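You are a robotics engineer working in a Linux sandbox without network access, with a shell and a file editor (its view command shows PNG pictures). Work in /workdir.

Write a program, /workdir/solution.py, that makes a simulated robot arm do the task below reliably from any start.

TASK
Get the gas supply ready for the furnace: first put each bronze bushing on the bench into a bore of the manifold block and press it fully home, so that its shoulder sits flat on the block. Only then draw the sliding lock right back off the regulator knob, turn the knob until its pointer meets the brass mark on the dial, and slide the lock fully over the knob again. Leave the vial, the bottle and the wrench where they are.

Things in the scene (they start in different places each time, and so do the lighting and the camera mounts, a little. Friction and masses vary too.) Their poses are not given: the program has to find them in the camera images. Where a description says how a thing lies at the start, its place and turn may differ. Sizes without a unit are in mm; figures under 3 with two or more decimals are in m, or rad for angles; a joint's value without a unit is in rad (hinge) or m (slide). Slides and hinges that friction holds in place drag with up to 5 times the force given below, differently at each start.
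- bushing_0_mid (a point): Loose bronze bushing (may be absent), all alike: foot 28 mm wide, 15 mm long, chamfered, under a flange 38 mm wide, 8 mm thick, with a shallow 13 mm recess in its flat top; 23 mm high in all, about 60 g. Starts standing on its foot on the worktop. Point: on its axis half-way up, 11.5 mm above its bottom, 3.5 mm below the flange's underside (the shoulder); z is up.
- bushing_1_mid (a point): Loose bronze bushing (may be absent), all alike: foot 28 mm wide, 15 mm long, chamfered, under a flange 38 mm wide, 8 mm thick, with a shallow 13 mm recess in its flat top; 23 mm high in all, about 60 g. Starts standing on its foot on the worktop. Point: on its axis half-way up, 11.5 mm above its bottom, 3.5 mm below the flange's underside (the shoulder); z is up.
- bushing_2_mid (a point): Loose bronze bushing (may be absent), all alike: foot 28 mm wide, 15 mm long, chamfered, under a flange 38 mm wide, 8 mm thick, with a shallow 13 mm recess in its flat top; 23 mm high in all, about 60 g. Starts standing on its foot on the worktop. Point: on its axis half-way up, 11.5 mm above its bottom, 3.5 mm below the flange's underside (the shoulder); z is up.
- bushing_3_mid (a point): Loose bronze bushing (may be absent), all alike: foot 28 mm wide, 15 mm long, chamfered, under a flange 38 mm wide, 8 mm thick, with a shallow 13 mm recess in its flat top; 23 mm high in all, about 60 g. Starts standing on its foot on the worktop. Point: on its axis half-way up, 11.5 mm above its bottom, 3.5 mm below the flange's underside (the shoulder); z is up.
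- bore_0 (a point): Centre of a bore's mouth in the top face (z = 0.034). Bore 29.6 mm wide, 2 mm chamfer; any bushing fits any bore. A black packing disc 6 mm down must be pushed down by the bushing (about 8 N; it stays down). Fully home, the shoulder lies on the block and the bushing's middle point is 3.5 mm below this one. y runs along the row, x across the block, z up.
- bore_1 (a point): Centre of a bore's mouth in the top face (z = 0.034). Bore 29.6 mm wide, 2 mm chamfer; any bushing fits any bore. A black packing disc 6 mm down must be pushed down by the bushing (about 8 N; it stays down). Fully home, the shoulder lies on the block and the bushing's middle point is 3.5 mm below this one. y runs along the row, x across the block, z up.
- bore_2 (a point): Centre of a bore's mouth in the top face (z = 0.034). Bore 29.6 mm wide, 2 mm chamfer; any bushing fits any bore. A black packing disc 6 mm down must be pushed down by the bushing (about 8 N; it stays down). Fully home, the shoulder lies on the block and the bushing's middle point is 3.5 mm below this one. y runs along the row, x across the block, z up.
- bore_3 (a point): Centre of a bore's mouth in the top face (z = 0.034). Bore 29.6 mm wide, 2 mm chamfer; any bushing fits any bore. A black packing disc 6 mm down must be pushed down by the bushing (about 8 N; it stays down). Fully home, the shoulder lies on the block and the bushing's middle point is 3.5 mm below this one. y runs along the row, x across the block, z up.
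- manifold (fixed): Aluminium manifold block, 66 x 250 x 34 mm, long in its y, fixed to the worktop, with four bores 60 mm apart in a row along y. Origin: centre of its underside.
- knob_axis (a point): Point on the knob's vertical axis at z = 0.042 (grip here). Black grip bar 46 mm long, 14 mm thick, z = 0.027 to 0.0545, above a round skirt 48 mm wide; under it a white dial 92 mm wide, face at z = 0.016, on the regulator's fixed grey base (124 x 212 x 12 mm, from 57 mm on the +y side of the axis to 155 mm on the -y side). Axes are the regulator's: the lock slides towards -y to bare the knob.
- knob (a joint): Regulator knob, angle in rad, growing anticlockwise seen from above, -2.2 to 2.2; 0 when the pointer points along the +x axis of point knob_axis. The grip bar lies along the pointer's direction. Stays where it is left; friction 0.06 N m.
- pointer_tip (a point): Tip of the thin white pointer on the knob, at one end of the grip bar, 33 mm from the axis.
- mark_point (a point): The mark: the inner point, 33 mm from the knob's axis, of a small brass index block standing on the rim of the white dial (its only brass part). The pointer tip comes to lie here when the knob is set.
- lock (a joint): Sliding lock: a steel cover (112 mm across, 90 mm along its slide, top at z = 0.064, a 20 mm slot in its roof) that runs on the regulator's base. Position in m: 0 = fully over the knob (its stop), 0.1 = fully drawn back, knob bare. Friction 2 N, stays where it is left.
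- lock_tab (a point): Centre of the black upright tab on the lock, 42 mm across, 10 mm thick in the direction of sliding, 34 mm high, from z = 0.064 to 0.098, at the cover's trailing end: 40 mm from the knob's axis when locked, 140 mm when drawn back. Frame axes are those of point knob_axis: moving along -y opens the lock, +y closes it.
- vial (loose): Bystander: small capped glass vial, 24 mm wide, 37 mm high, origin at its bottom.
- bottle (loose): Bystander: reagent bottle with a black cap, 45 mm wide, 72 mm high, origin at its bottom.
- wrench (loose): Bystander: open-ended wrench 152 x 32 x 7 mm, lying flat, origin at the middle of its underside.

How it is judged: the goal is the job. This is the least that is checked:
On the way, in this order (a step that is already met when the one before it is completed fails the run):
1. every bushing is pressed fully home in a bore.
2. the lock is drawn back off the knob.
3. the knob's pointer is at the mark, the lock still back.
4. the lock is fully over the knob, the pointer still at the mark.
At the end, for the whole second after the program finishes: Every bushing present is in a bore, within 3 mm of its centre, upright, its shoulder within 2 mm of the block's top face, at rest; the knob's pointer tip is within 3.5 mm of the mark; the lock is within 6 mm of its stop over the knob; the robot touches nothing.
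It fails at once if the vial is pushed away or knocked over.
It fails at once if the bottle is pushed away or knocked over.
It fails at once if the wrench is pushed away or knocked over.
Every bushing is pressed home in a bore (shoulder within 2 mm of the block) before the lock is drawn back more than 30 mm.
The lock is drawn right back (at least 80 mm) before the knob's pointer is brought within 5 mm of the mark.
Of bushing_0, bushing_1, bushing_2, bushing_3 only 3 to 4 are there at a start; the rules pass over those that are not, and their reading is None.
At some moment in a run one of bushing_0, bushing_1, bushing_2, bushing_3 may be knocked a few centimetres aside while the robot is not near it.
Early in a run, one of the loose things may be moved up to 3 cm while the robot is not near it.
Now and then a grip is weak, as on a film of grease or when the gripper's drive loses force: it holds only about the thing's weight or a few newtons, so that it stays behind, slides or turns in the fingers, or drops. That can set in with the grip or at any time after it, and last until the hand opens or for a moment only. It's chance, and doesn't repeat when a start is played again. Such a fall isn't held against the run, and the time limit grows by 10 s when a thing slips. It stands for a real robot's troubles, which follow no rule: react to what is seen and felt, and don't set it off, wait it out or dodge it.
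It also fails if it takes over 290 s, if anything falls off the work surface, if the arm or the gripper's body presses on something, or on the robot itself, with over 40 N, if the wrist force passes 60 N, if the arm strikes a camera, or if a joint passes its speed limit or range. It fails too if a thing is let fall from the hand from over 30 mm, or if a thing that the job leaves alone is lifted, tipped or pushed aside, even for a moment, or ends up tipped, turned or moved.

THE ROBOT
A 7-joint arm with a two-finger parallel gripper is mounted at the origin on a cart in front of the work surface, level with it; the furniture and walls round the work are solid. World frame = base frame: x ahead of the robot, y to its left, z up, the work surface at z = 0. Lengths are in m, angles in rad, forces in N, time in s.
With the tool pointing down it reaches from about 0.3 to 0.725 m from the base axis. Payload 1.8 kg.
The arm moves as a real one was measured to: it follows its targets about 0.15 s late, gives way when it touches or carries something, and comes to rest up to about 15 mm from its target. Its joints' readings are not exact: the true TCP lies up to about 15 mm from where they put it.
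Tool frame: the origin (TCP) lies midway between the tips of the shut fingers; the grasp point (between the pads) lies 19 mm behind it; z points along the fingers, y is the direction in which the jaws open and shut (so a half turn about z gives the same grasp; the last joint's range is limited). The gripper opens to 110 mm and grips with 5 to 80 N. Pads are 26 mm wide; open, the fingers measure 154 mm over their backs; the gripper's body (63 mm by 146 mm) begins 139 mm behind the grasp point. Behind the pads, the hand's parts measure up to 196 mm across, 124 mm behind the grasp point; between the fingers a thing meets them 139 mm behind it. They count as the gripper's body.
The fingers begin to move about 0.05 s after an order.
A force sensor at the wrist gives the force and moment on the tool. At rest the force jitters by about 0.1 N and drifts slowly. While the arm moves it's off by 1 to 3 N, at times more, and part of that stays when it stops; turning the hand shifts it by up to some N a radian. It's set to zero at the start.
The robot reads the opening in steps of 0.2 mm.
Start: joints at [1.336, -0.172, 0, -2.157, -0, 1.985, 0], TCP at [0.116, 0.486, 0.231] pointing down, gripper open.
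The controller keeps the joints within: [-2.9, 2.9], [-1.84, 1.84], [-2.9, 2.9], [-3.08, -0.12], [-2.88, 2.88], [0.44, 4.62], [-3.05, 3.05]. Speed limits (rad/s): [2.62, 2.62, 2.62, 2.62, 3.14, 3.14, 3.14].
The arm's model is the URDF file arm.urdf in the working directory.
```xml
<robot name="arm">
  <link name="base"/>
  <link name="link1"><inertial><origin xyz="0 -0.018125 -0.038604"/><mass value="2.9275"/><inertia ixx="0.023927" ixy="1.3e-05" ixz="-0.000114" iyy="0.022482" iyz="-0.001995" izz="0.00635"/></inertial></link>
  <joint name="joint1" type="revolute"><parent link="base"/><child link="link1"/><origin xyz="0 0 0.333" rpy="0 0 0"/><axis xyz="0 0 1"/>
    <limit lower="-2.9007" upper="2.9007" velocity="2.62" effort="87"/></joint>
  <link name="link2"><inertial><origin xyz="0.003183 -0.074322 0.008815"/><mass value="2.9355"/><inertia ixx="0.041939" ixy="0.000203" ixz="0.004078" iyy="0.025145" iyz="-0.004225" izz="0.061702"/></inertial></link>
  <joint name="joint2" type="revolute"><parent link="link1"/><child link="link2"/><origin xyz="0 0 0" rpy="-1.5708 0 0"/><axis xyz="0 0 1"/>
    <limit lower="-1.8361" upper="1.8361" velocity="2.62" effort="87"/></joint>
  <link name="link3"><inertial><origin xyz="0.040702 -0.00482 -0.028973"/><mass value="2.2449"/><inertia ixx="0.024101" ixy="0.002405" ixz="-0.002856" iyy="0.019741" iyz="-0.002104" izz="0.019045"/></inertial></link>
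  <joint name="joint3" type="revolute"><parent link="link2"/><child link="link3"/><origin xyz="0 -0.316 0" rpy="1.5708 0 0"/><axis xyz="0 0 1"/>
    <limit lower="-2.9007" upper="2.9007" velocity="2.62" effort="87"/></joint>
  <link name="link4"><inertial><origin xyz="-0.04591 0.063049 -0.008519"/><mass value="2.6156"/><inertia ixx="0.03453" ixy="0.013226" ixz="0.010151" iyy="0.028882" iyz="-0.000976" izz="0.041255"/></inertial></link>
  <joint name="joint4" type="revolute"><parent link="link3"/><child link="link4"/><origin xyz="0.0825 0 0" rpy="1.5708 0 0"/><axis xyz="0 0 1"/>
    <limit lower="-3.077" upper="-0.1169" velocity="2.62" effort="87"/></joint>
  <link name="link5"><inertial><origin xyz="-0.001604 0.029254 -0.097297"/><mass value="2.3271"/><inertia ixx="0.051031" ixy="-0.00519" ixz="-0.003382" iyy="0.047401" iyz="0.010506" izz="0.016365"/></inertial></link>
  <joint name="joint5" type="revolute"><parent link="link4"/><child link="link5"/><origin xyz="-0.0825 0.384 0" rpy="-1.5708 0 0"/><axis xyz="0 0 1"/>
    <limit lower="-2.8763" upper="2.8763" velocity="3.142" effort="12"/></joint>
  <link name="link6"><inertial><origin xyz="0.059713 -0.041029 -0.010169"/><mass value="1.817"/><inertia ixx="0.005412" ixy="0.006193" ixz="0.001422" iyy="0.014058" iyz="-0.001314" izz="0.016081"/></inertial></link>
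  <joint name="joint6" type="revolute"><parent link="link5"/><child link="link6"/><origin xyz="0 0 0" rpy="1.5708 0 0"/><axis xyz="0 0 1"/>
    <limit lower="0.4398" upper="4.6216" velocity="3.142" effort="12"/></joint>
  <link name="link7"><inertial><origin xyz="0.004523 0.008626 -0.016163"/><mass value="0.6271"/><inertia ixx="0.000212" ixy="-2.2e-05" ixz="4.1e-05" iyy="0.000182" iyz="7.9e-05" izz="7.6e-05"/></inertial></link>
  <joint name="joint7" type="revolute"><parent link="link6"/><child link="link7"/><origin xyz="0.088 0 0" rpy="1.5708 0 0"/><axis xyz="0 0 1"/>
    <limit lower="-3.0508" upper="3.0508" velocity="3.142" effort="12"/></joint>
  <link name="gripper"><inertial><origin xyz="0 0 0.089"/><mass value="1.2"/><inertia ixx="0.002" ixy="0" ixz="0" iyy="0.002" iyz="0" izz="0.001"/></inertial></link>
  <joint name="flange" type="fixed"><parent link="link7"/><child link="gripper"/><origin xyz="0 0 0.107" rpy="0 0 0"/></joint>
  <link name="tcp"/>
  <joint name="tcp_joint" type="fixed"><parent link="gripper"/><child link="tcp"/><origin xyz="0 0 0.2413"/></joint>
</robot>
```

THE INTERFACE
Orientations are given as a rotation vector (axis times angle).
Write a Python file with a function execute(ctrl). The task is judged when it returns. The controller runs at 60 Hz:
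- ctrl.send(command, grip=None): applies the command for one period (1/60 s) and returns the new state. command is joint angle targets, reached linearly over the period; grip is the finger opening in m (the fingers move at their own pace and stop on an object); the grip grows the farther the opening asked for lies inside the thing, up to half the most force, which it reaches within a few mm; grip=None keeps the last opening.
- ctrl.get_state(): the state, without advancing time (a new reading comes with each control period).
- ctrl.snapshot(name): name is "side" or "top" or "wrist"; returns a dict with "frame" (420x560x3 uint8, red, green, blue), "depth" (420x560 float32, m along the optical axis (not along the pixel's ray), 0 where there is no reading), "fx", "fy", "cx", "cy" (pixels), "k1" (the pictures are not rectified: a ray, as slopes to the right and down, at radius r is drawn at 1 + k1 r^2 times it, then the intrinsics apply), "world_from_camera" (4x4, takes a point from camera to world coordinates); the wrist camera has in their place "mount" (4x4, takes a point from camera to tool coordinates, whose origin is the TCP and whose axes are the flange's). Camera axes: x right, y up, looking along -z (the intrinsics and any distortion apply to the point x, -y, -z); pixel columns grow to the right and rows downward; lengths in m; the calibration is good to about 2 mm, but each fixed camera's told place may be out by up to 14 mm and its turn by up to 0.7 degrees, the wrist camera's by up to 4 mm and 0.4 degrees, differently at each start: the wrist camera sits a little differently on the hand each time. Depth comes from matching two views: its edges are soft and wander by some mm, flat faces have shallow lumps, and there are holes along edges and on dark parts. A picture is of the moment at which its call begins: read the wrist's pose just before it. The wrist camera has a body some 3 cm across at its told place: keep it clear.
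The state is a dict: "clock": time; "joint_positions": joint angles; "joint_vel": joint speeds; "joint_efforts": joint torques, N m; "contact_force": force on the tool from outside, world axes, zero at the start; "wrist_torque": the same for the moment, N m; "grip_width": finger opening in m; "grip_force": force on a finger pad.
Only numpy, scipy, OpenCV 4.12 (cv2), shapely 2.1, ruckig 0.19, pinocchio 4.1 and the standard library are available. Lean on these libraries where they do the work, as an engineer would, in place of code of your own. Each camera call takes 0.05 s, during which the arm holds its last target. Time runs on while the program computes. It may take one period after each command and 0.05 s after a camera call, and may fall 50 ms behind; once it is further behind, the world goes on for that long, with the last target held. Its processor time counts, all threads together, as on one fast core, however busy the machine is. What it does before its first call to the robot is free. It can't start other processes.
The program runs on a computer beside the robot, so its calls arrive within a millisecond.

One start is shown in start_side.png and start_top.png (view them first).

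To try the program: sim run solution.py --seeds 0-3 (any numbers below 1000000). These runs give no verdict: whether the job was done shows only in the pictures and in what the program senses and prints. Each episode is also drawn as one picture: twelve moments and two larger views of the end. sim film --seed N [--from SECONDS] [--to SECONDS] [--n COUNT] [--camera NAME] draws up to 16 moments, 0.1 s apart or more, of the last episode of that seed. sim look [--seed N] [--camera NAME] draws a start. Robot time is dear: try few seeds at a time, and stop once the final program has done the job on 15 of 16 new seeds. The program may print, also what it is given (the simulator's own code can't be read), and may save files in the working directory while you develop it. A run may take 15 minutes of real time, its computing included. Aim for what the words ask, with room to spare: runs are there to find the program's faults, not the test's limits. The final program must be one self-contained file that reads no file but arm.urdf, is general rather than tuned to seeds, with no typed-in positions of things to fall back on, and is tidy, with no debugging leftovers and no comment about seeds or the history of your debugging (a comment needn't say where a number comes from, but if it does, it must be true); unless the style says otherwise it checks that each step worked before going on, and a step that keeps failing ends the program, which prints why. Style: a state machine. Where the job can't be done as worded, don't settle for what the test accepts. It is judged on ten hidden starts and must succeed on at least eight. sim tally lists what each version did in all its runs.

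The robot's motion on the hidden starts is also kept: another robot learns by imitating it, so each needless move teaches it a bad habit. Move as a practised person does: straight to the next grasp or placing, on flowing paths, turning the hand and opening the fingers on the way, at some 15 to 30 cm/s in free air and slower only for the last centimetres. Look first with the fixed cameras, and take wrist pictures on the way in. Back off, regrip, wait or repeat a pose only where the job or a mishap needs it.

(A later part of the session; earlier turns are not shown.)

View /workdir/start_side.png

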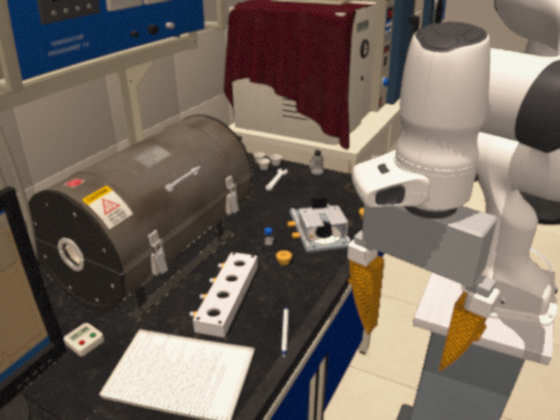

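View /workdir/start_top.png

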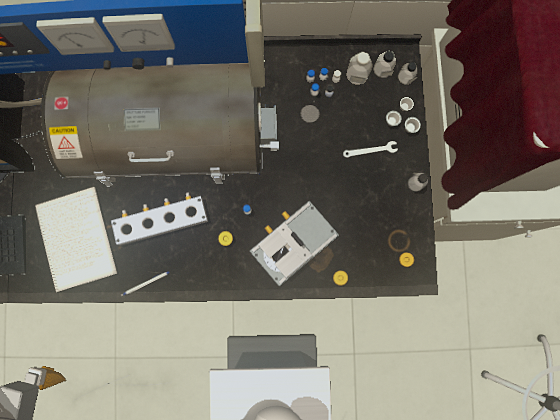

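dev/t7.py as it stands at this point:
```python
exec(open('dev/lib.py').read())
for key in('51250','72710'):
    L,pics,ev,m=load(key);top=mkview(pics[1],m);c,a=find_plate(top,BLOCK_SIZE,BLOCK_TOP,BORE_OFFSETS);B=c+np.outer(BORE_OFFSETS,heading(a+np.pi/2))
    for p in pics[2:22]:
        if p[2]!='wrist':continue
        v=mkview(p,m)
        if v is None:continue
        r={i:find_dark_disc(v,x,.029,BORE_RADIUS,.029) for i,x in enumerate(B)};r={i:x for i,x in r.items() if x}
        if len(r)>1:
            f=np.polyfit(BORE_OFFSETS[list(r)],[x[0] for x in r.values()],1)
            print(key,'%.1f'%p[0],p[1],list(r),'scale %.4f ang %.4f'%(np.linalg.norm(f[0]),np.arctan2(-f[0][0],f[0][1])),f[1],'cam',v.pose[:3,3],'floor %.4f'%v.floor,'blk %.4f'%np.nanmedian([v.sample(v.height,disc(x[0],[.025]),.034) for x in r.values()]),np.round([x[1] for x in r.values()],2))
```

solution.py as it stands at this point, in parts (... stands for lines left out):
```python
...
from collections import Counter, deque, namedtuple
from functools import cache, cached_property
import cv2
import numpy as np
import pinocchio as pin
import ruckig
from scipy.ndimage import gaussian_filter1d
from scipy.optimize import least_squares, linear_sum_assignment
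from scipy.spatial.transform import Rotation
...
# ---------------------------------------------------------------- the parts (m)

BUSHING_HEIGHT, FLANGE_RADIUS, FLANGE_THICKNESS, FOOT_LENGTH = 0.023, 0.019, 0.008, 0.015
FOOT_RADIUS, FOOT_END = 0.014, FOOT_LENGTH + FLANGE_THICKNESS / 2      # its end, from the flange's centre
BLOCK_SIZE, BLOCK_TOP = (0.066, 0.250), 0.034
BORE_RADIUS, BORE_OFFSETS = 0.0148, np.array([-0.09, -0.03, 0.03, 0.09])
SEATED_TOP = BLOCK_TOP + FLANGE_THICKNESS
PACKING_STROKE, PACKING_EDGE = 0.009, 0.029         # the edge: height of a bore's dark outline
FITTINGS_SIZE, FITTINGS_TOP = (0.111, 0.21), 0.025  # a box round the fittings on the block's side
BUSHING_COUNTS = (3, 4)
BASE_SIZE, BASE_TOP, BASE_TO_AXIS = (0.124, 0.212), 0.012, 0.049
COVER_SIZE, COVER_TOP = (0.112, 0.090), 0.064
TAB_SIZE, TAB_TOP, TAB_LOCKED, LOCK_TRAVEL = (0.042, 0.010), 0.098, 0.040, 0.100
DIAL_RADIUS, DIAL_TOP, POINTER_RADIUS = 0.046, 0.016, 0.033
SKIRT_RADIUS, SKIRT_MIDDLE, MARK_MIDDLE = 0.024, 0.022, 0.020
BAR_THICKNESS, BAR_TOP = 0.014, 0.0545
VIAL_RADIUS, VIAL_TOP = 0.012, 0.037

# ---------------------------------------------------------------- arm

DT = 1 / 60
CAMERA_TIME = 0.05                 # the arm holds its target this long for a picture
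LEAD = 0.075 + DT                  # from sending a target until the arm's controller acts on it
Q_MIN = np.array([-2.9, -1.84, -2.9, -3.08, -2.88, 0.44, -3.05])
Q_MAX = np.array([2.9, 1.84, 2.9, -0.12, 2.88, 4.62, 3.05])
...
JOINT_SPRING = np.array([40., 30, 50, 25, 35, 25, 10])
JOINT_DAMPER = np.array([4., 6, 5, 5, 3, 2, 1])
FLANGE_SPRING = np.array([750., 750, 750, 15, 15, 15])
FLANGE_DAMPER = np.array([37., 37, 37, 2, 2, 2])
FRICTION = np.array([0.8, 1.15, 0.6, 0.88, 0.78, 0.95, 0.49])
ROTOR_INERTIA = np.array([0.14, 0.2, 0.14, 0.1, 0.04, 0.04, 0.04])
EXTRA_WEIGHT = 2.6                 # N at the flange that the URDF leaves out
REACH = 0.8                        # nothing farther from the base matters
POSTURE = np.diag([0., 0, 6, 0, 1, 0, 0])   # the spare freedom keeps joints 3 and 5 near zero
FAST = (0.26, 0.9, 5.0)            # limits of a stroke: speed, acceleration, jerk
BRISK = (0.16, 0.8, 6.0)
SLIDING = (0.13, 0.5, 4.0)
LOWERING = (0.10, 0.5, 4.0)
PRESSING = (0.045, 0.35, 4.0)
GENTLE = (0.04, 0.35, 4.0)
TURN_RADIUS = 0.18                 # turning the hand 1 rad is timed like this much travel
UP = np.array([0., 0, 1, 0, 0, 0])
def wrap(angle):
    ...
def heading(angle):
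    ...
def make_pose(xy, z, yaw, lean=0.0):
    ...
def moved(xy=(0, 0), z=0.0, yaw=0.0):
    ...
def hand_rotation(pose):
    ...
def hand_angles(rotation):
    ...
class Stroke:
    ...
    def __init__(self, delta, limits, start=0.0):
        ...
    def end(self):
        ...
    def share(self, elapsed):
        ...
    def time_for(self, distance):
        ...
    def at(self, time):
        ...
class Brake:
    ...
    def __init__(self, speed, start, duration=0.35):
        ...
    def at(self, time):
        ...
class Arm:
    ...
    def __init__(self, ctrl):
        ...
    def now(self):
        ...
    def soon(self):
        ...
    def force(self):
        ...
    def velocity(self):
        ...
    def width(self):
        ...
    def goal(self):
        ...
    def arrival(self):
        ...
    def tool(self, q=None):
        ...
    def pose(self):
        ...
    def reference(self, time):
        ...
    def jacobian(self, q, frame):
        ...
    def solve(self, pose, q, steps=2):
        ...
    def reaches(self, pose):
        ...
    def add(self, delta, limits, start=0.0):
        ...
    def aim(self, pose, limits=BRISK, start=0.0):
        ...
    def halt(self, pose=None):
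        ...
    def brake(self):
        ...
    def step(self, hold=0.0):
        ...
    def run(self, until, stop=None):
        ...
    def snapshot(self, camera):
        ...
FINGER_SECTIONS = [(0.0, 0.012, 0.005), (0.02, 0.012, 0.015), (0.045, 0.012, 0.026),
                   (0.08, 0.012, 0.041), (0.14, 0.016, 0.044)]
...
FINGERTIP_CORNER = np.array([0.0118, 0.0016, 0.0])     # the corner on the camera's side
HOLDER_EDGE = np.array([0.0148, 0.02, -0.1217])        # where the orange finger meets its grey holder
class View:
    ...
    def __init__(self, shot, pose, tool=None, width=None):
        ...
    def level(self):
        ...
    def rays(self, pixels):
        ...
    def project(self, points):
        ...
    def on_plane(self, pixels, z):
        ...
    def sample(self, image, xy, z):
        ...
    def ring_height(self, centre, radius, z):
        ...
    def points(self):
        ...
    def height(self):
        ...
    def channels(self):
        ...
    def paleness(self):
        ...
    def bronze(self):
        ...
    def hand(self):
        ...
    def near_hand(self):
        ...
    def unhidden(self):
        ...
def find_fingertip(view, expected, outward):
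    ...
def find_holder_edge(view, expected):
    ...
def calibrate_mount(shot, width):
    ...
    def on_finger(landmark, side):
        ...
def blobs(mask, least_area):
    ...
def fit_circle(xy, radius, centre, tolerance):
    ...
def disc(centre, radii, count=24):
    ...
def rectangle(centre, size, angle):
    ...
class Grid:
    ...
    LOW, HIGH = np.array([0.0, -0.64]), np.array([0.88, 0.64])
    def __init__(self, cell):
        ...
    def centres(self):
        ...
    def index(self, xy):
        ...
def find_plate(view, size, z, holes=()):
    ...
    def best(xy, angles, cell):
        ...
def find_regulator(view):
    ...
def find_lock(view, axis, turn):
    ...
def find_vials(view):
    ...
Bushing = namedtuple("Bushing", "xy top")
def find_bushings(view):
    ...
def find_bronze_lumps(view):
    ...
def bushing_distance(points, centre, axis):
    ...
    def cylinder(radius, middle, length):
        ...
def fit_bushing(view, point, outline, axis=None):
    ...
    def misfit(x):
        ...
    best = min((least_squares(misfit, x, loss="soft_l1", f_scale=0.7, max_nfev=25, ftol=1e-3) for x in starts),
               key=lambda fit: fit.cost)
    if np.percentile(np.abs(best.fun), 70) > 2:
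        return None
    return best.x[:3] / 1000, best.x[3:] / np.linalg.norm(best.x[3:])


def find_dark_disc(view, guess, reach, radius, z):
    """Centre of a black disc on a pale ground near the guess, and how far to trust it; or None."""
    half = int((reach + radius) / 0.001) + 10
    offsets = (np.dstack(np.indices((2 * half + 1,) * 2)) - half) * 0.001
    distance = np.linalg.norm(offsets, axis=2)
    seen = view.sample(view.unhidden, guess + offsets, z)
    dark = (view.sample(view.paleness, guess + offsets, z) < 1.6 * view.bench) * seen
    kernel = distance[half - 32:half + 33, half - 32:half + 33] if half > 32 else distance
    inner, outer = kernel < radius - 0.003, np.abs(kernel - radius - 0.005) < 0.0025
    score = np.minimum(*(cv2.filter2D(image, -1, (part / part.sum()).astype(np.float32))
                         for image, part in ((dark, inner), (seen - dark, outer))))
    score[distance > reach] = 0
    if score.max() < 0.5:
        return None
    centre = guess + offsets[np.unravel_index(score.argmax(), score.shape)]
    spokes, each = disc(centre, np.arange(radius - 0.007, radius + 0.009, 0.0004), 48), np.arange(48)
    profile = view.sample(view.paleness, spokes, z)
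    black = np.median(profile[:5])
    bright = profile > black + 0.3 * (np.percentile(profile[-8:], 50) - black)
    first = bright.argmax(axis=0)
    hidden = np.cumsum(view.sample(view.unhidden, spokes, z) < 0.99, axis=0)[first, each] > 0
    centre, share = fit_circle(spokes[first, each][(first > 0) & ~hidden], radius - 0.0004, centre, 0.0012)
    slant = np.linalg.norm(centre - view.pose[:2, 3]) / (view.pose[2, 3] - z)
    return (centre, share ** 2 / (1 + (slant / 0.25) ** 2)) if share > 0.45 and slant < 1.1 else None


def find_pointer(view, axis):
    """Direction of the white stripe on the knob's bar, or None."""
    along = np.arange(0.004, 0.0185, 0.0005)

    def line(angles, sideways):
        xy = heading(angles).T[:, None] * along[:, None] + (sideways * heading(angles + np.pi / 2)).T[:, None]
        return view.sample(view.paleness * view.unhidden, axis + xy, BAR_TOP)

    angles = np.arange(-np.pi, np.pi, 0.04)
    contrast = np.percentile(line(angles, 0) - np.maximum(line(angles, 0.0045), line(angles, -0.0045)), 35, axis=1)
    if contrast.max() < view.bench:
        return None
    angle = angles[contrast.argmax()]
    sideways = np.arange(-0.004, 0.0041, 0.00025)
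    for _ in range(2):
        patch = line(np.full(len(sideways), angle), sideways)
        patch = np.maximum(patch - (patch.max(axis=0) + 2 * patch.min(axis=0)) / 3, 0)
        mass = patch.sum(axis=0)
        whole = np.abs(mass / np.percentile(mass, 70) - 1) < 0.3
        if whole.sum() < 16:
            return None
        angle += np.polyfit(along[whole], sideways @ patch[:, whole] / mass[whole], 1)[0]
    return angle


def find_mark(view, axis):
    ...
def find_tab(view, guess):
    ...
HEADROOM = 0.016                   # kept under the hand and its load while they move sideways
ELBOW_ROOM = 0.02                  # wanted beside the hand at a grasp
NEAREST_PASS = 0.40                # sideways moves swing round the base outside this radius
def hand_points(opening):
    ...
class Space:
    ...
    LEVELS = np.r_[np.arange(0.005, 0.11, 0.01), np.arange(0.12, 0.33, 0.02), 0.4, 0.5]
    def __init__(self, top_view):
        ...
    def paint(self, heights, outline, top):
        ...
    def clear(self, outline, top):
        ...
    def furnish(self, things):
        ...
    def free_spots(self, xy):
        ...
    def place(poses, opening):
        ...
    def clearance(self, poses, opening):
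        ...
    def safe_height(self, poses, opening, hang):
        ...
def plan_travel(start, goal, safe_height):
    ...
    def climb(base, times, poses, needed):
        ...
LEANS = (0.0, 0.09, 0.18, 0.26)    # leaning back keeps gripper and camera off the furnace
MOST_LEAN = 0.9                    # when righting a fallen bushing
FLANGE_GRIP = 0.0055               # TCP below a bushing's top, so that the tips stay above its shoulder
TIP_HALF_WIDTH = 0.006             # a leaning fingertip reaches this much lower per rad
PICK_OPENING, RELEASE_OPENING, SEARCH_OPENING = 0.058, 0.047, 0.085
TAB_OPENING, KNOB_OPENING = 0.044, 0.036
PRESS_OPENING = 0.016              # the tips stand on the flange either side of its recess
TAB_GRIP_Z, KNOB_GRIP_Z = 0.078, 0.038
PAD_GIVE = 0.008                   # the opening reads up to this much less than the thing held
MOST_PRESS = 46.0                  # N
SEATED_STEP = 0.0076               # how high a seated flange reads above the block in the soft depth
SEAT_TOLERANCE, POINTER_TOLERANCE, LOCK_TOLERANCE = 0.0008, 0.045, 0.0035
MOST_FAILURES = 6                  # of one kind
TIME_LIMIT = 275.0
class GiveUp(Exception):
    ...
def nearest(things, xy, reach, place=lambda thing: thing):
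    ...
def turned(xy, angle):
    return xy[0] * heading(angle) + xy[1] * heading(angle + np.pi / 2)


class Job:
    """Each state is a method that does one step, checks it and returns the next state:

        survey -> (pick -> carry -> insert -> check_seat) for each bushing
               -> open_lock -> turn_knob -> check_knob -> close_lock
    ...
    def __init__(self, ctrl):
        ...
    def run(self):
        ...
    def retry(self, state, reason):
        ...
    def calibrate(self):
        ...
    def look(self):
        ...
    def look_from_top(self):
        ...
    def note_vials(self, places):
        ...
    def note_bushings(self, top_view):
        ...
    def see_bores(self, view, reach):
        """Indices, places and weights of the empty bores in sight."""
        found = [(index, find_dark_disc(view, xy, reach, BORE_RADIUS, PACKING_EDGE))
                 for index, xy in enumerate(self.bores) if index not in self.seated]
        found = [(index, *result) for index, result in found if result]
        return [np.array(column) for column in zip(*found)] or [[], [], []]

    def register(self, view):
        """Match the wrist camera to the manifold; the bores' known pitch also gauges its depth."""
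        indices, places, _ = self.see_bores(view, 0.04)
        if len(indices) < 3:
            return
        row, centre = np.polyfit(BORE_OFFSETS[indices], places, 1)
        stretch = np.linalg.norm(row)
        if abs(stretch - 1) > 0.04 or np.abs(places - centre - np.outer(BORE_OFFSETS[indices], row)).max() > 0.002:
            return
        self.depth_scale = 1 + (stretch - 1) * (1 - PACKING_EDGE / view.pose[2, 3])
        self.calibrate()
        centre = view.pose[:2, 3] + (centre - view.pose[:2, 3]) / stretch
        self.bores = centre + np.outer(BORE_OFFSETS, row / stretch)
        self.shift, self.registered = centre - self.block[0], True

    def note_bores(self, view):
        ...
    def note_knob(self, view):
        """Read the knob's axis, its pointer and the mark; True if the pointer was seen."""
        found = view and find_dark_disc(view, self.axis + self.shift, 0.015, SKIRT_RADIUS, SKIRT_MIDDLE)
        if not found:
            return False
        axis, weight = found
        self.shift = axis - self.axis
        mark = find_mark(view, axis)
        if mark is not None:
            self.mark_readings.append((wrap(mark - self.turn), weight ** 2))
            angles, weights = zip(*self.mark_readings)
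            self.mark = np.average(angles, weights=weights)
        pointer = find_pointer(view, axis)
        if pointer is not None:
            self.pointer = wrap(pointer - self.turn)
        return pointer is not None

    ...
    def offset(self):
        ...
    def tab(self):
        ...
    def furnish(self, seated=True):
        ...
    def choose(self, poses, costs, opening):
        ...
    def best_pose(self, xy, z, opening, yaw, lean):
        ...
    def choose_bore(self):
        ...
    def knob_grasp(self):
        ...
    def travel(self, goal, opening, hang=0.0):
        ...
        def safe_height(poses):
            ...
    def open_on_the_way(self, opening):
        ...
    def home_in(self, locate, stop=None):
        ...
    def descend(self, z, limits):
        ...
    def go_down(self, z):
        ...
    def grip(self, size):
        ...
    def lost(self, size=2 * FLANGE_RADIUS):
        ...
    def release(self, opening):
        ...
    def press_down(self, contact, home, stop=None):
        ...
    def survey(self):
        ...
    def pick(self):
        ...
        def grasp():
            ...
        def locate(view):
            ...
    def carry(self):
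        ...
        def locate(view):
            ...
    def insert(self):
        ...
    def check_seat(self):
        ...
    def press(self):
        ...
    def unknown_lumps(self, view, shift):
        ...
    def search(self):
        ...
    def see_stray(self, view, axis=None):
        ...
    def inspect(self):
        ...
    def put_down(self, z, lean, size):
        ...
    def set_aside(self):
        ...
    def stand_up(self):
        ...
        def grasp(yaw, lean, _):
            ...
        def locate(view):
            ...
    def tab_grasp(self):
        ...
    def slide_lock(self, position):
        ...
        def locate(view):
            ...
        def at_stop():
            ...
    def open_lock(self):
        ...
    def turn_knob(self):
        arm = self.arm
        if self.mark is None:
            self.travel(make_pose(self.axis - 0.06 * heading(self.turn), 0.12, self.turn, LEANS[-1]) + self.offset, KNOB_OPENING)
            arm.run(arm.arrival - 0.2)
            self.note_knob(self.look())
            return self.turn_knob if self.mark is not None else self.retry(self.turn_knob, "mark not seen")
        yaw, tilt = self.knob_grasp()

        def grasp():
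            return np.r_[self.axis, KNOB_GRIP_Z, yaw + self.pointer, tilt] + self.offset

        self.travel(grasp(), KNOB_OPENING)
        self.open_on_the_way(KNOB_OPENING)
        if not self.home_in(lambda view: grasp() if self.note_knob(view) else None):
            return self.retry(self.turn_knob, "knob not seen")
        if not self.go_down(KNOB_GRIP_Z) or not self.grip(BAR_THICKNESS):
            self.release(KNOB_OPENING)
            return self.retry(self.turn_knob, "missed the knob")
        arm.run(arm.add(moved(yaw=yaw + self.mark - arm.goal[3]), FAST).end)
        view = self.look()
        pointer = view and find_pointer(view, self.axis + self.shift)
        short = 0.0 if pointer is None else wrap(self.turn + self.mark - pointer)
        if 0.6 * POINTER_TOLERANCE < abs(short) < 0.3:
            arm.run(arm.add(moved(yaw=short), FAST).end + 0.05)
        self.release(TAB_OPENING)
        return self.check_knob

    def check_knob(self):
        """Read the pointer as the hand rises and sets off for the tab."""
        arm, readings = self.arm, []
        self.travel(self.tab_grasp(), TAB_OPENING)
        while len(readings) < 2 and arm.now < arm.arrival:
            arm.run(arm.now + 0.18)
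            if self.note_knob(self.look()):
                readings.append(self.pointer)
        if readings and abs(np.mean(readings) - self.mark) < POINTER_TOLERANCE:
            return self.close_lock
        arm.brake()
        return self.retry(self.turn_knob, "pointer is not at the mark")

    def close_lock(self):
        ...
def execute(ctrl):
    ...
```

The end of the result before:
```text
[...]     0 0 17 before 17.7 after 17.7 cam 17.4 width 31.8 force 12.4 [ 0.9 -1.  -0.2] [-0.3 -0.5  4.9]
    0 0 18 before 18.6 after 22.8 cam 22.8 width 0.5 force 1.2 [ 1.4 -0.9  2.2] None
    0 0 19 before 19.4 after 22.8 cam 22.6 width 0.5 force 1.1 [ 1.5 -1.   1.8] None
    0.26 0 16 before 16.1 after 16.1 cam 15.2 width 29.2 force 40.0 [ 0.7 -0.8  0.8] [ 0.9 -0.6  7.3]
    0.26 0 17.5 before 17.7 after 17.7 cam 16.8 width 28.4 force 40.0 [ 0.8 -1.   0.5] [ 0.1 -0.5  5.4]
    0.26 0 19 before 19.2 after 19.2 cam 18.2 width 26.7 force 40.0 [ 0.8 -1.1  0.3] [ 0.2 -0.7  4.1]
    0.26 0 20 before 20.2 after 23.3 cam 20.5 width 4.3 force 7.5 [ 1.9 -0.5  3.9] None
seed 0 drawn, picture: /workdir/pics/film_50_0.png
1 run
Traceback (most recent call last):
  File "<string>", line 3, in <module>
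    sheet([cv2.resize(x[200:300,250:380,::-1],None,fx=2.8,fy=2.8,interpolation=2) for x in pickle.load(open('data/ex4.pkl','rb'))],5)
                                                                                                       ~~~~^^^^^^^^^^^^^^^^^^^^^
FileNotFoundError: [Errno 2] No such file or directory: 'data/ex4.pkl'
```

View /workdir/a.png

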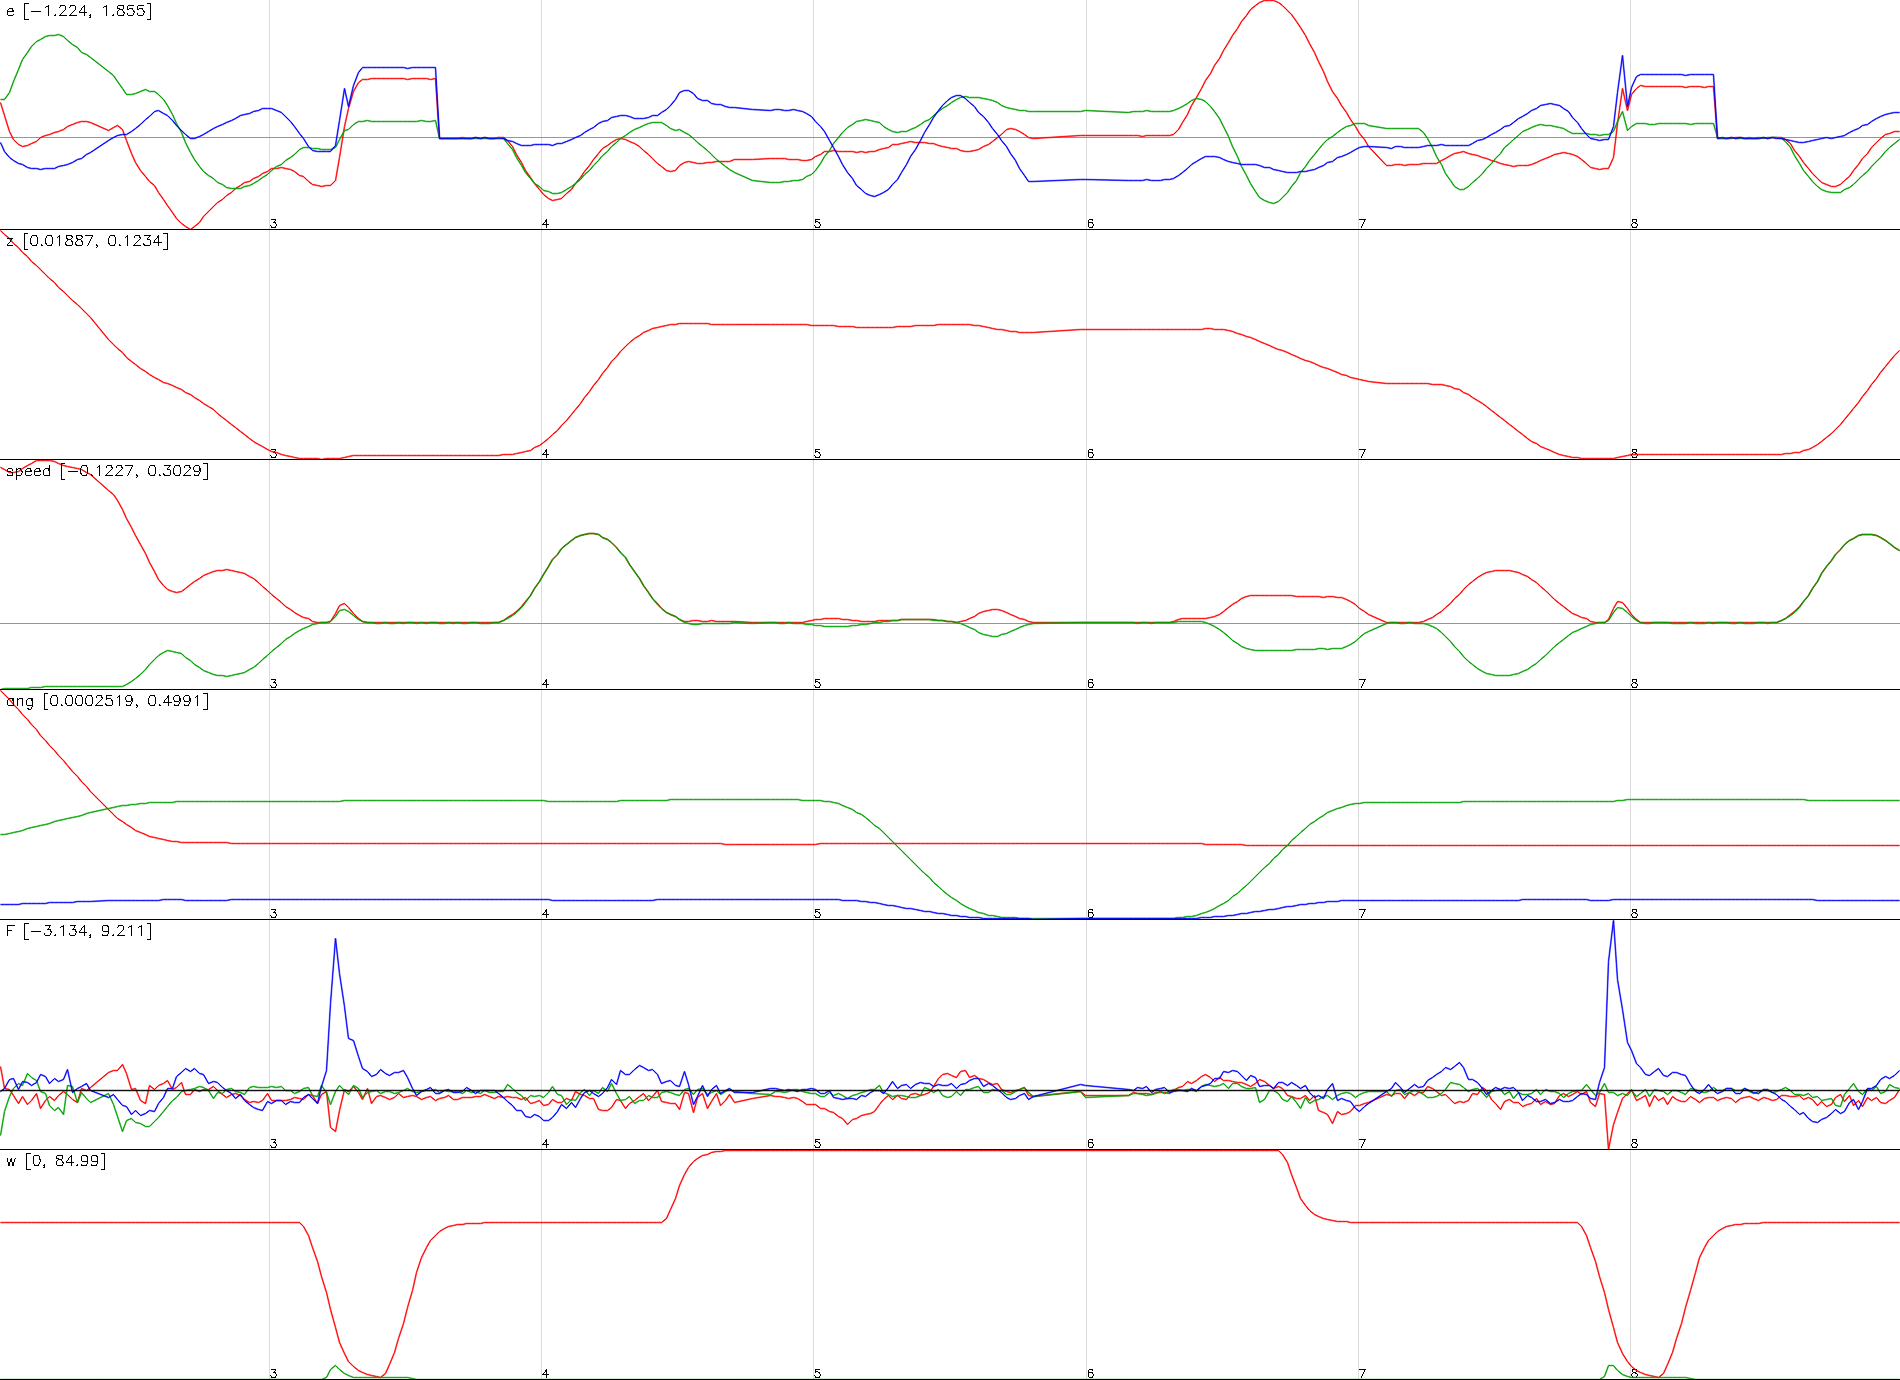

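```bash
cd /workdir; python3 - <<'E'
exec(open('dev/ed.py').read())
between('p2_view','def find_dark_disc','def find_pointer','''Disc = namedtuple("Disc", "xy share weight")


def find_dark_disc(view, guess, reach, radius, near_z, far_z):
    """A black disc on a pale ground near the guess, or None. Its outline lies at height `near_z`
    on the camera's side and at `far_z` on the other. Share: how much of the outline is seen."""
    z, half = (near_z + far_z) / 2, int((reach + radius) / 0.001) + 10
    offsets = (np.dstack(np.indices((2 * half + 1,) * 2)) - half) * 0.001
    seen = view.sample(view.unhidden, guess + offsets, z)
    dark = (view.sample(view.paleness, guess + offsets, z) < 1.6 * view.bench) * seen
    kernel = np.hypot(*(np.indices((65, 65)) - 32)) * 0.001
    inner, outer = kernel < radius - 0.003, np.abs(kernel - radius - 0.005) < 0.0025
    score = np.minimum(*(cv2.filter2D(image, -1, (part / part.sum()).astype(np.float32))
                         for image, part in ((dark, inner), (seen - dark, outer))))
    score[np.linalg.norm(offsets, axis=2) > reach] = 0
    if score.max() < 0.5:
        return None
    centre = guess + offsets[np.unravel_index(score.argmax(), score.shape)]
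    spokes, each = disc(centre, np.arange(radius - 0.007, radius + 0.009, 0.0003), 48), np.arange(48)
    profile = view.sample(view.paleness, spokes, z)
    black = np.median(profile[:6])
    first = (profile > black + 0.2 * (np.percentile(profile[-10:], 50) - black)).argmax(axis=0)
    hidden = np.cumsum(view.sample(view.unhidden, spokes, z) < 0.99, axis=0)[first, each] > 0
    rim = spokes[first, each][(first > 0) & ~hidden]
    slant = (centre - view.pose[:2, 3]) / (view.pose[2, 3] - z)
    rim = rim + np.outer(z - np.where((rim - centre) @ slant > 0, far_z, near_z), slant)
    centre, share = fit_circle(rim, radius - 0.0003, centre, 0.0012)
    if share < 0.45 or np.linalg.norm(slant) > 1.1:
        return None
    return Disc(centre, share, share ** 2 / (1 + slant @ slant / 0.3 ** 2))


''')
edit('p0_head',"PACKING_STROKE, PACKING_EDGE = 0.009, 0.029         # the edge: height of a bore's dark outline","CHAMFER_BOTTOM, PACKING_TOP, PACKING_STROKE = 0.032, 0.028, 0.009","SKIRT_MIDDLE, MARK_MIDDLE = 0.024, 0.022, 0.020","SKIRT_BOTTOM, SKIRT_TOP, MARK_MIDDLE = 0.024, 0.017, 0.027, 0.020")
edit('p4_job','BORE_RADIUS, PACKING_EDGE)','BORE_RADIUS, CHAMFER_BOTTOM, PACKING_TOP)','SKIRT_RADIUS, SKIRT_MIDDLE','SKIRT_RADIUS, SKIRT_BOTTOM, SKIRT_TOP','1 - PACKING_EDGE /','1 - PACKING_TOP /','axis, weight = found','axis, _, weight = found')
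E
cat > dev/t7.py <<'E'
exec(open('dev/lib.py').read())
for key in('51250','72710','72207','78672','98019'):
    L,pics,ev,m=load(key);top=mkview(pics[1],m);c,a=find_plate(top,BLOCK_SIZE,BLOCK_TOP,BORE_OFFSETS);B=c+np.outer(BORE_OFFSETS,heading(a+np.pi/2))
    for p in pics[2:18]:
        if p[2]!='wrist':continue
        v=mkview(p,m)
        if v is None:continue
        r={i:find_dark_disc(v,x,.029,BORE_RADIUS,.032,.028) for i,x in enumerate(B)};r={i:x for i,x in r.items() if x}
        if len(r)>1:
            f=np.polyfit(BORE_OFFSETS[list(r)],[x[0] for x in r.values()],1)
            print(key,'%.1f'%p[0],p[1],list(r),'scale %.4f ang %.4f'%(np.linalg.norm(f[0]),np.arctan2(-f[0][0],f[0][1])),f[1],'cam',v.pose[:3,3].round(2),'floor %.4f'%v.floor,np.round([x[1] for x in r.values()],2),np.round([x[2] for x in r.values()],2))
    print([[round(l[5]*1e3,1) for l in L if l[0]>t][0] for t,n in ev if n=='insert'])
    for p in pics:
        if p[1] in('turn_knob','check_knob','close_lock') and key!='0':
            v=mkview(p,m);ax=find_regulator(top)[0];r=find_dark_disc(v,ax,.03,.024,.017,.027)
            if r:print('   ',p[1],r.xy,round(r.share,2),find_pointer(v,r.xy),find_mark(v,r.xy))
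E
python3 dev/t7.py
```

```text
51250 1.8 LAG 0.23 [1, 2, 3] scale 1.0135 ang 0.2551 [0.5564 0.1738] cam [0.33 0.29 0.36] floor 0.0046 [0.96 1.   0.58] [0.1  0.15 0.06]
51250 2.2 LAG 0.23 [0, 3] scale 1.0096 ang 0.2614 [0.5573 0.1737] cam [0.41 0.16 0.32] floor 0.0052 [1. 1.] [0.18 0.23]
51250 2.6 LAG 0.23 [0, 1, 2, 3] scale 1.0082 ang 0.2620 [0.5578 0.1735] cam [0.46 0.07 0.29] floor 0.0057 [1.   1.   0.96 0.96] [0.31 0.27 0.18 0.11]
51250 4.0 carry [0, 1, 2] scale 1.0096 ang 0.2633 [0.5579 0.1737] cam [0.47 0.06 0.26] floor 0.0059 [1.   1.   0.96] [0.28 0.23 0.14]
51250 4.5 carry [2, 3] scale 1.0065 ang 0.2551 [0.5564 0.1739] cam [0.52 0.13 0.3 ] floor 0.0062 [0.96 0.96] [0.48 0.26]
51250 7.9 pick [0, 1, 3] scale 1.0081 ang 0.2581 [0.5566 0.1737] cam [0.57 0.08 0.3 ] floor 0.0068 [1.   0.75 1.  ] [0.97 0.31 0.15]
51250 8.3 pick [0, 1] scale 1.0142 ang 0.2669 [0.5569 0.1733] cam [ 0.57 -0.02  0.29] floor 0.0067 [0.96 0.88] [0.31 0.13]
51250 9.8 carry [0, 1] scale 1.0154 ang 0.2699 [0.557  0.1733] cam [ 0.57 -0.03  0.27] floor 0.0068 [0.96 0.88] [0.25 0.11]
[33.3, 33.3, 33.3]
    turn_knob [ 0.6471 -0.0897] 0.67 -1.3976273306598248 0.2964804301162345
    turn_knob [ 0.6465 -0.0892] 0.62 -1.4020382461800796 0.2865797852390118
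    turn_knob [ 0.647  -0.0892] 0.71 -1.3993280999085542 None
    check_knob [ 0.6449 -0.0906] 0.54 0.32171091164772536 None
    check_knob [ 0.6462 -0.0916] 0.67 0.31014694857253583 0.31739837363381157
    close_lock [ 0.6464 -0.0892] 0.58 0.3106634520230684 0.28823182071641423
    close_lock [ 0.6469 -0.0894] 0.62 0.31923261331822084 0.2865185122848505
72710 1.4 LAG 0.23 [1, 2, 3] scale 1.0012 ang -0.1059 [0.5361 0.2041] cam [0.29 0.37 0.38] floor 0.0099 [0.96 0.96 0.96] [0.09 0.11 0.12]
72710 1.9 LAG 0.23 [0, 1, 2] scale 1.0001 ang -0.1038 [0.5386 0.2039] cam [0.39 0.24 0.34] floor 0.0099 [0.96 0.96 1.  ] [0.18 0.23 0.28]
72710 2.4 LAG 0.23 [0, 1, 2, 3] scale 0.9987 ang -0.1047 [0.5405 0.2024] cam [0.43 0.11 0.31] floor 0.0099 [1.   1.   1.   0.92] [0.44 0.35 0.22 0.12]
72710 2.8 LAG 0.23 [0, 1] scale 0.9973 ang -0.1042 [0.5418 0.2008] cam [0.47 0.01 0.28] floor 0.0099 [1.   0.92] [0.29 0.13]
72710 4.3 carry [0, 1, 2] scale 0.9955 ang -0.1063 [0.5415 0.2014] cam [0.49 0.04 0.29] floor 0.0101 [1.   0.96 0.96] [0.48 0.22 0.13]
72710 4.8 carry [2, 3] scale 0.9993 ang -0.1053 [0.5401 0.2042] cam [0.53 0.15 0.3 ] floor 0.0109 [1. 1.] [0.51 0.25]
72710 5.2 carry [0, 3] scale 0.9996 ang -0.1047 [0.5389 0.2054] cam [0.56 0.25 0.3 ] floor 0.0115 [0.88 1.  ] [0.2  0.74]
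72710 6.9 check_seat [0, 3] scale 1.0011 ang -0.1021 [0.5389 0.2058] cam [0.56 0.26 0.27] floor 0.0114 [0.79 0.75] [0.12 0.43]
72710 8.2 pick [0, 1, 3] scale 0.9976 ang -0.1043 [0.541  0.2034] cam [0.57 0.11 0.29] floor 0.0111 [0.46 0.46 0.88] [0.17 0.11 0.12]
72710 8.7 pick [0, 1] scale 0.9961 ang -0.1056 [0.5424 0.2006] cam [ 0.57 -0.02  0.29] floor 0.0111 [1. 1.] [0.26 0.15]
72710 11.0 carry [0, 1] scale 0.9979 ang -0.1045 [0.5423 0.1995] cam [ 0.58 -0.02  0.3 ] floor 0.0108 [1.   0.96] [0.25 0.13]
72710 11.5 carry [1, 3] scale 0.9975 ang -0.1078 [0.5411 0.2009] cam [0.56 0.1  0.3 ] floor 0.0107 [1.   0.96] [0.53 0.14]
[31.3, 31.3, 31.5]
    turn_knob [ 0.6662 -0.0679] 0.62 -1.3870018706274192 0.6028495290109276
    turn_knob [ 0.6652 -0.0683] 0.67 -1.3871963665401266 None
    check_knob [ 0.6659 -0.068 ] 0.5 0.6282108889684822 0.6345273287903425
    close_lock [ 0.6662 -0.0678] 0.62 0.6266474065957829 0.6117297553075935
    close_lock [ 0.6668 -0.0679] 0.62 0.6333532106909338 0.6098232186489768
72207 3.0 pick [0, 1] scale 1.0022 ang -0.1366 [0.6066 0.1879] cam [0.46 0.04 0.31] floor 0.0080 [0.96 0.96] [0.22 0.15]
72207 4.8 carry [0, 1, 2, 3] scale 1.0032 ang -0.1415 [0.6056 0.1892] cam [0.55 0.1  0.3 ] floor 0.0091 [1.   1.   1.   0.96] [0.79 0.54 0.29 0.15]
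72207 5.3 carry [0, 2, 3] scale 1.0043 ang -0.1404 [0.6038 0.1898] cam [0.6  0.21 0.3 ] floor 0.0102 [0.62 0.71 1.  ] [0.14 0.48 0.56]
72207 8.3 pick [0, 1] scale 1.0070 ang -0.1418 [0.6063 0.1874] cam [0.53 0.03 0.32] floor 0.0090 [1.   0.96] [0.45 0.23]
72207 12.2 carry [0, 1] scale 1.0073 ang -0.1417 [0.6071 0.1858] cam [ 0.5  -0.07  0.33] floor 0.0089 [0.96 0.96] [0.17 0.11]
[31.6, 31.8, 31.8]
    turn_knob [ 0.5138 -0.128 ] 0.58 -1.1098341263848936 0.14620047916037535
    check_knob [ 0.5132 -0.1285] 0.5 0.1602873409432368 0.16551673467389683
    check_knob [ 0.5126 -0.1289] 0.54 0.15413310437345215 0.16655124825790435
    close_lock [ 0.5121 -0.1295] 0.54 0.1583526783361232 0.1767961181021312
    close_lock [ 0.5134 -0.1289] 0.67 0.1631550428636528 0.15085324891087049
78672 1.6 pick [2, 3] scale 1.0462 ang -0.0760 [0.4587 0.123 ] cam [0.26 0.41 0.42] floor 0.0125 [0.46 0.5 ] [0.02 0.04]
78672 2.0 pick [0, 2, 3] scale 0.9867 ang -0.0926 [0.4602 0.1252] cam [0.35 0.31 0.39] floor 0.0115 [0.5  0.5  0.54] [0.03 0.06 0.1 ]
78672 2.5 pick [0, 1, 2, 3] scale 0.9876 ang -0.0856 [0.4651 0.1222] cam [0.44 0.2  0.36] floor 0.0112 [0.46 0.5  0.54 0.88] [0.05 0.11 0.22 0.69]
78672 2.9 pick [0, 1, 2, 3] scale 0.9783 ang -0.0903 [0.4683 0.1187] cam [0.52 0.09 0.33] floor 0.0110 [0.62 0.54 0.88 0.62] [0.2  0.21 0.44 0.13]
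[]
98019 1.9 pick [0, 1, 2] scale 1.0077 ang -0.2968 [0.5731 0.2021] cam [0.33 0.31 0.36] floor 0.0127 [0.67 0.88 0.46] [0.05 0.09 0.03]
98019 2.4 pick [0, 1] scale 0.9831 ang -0.2906 [0.5755 0.1993] cam [0.41 0.19 0.31] floor 0.0122 [1.   0.92] [0.22 0.19]
98019 4.8 search [0, 1, 2] scale 0.9833 ang -0.2904 [0.5766 0.1982] cam [0.44 0.15 0.31] floor 0.0124 [0.88 0.92 0.83] [0.26 0.25 0.14]
98019 5.9 inspect [0, 1] scale 0.9855 ang -0.2900 [0.5781 0.1969] cam [0.5  0.16 0.3 ] floor 0.0111 [0.96 0.88] [0.5  0.43]
98019 6.0 LAG 0.12 [0, 1] scale 0.9865 ang -0.2923 [0.5782 0.1968] cam [0.5  0.16 0.3 ] floor 0.0111 [1.   0.92] [0.55 0.47]
98019 7.1 pick [0, 1, 2] scale 0.9816 ang -0.3015 [0.5775 0.1981] cam [0.44 0.15 0.29] floor 0.0119 [1.   1.   0.54] [0.3  0.26 0.05]
98019 9.5 search [0, 1, 2, 3] scale 0.9865 ang -0.3002 [0.5771 0.1982] cam [0.44 0.15 0.31] floor 0.0125 [1.   0.96 0.83 0.46] [0.34 0.27 0.15 0.03]
98019 10.6 inspect [0, 1] scale 0.9864 ang -0.2920 [0.5782 0.1968] cam [0.5  0.16 0.3 ] floor 0.0111 [1.   0.88] [0.55 0.43]
98019 10.8 LAG 0.13 [0, 1] scale 0.9829 ang -0.2921 [0.5782 0.1966] cam [0.5  0.16 0.3 ] floor 0.0111 [0.96 0.92] [0.51 0.48]
98019 11.8 pick [0, 1, 2] scale 0.9796 ang -0.3020 [0.5775 0.1982] cam [0.44 0.15 0.29] floor 0.0119 [0.92 0.92 0.54] [0.25 0.22 0.05]
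98019 14.2 search [0, 1, 2] scale 0.9817 ang -0.2896 [0.5766 0.1983] cam [0.44 0.15 0.31] floor 0.0124 [0.83 0.92 0.83] [0.24 0.25 0.15]
98019 15.3 inspect [0, 1] scale 0.9808 ang -0.2925 [0.5782 0.1964] cam [0.5  0.16 0.3 ] floor 0.0111 [0.96 1.  ] [0.51 0.57]
[]
```

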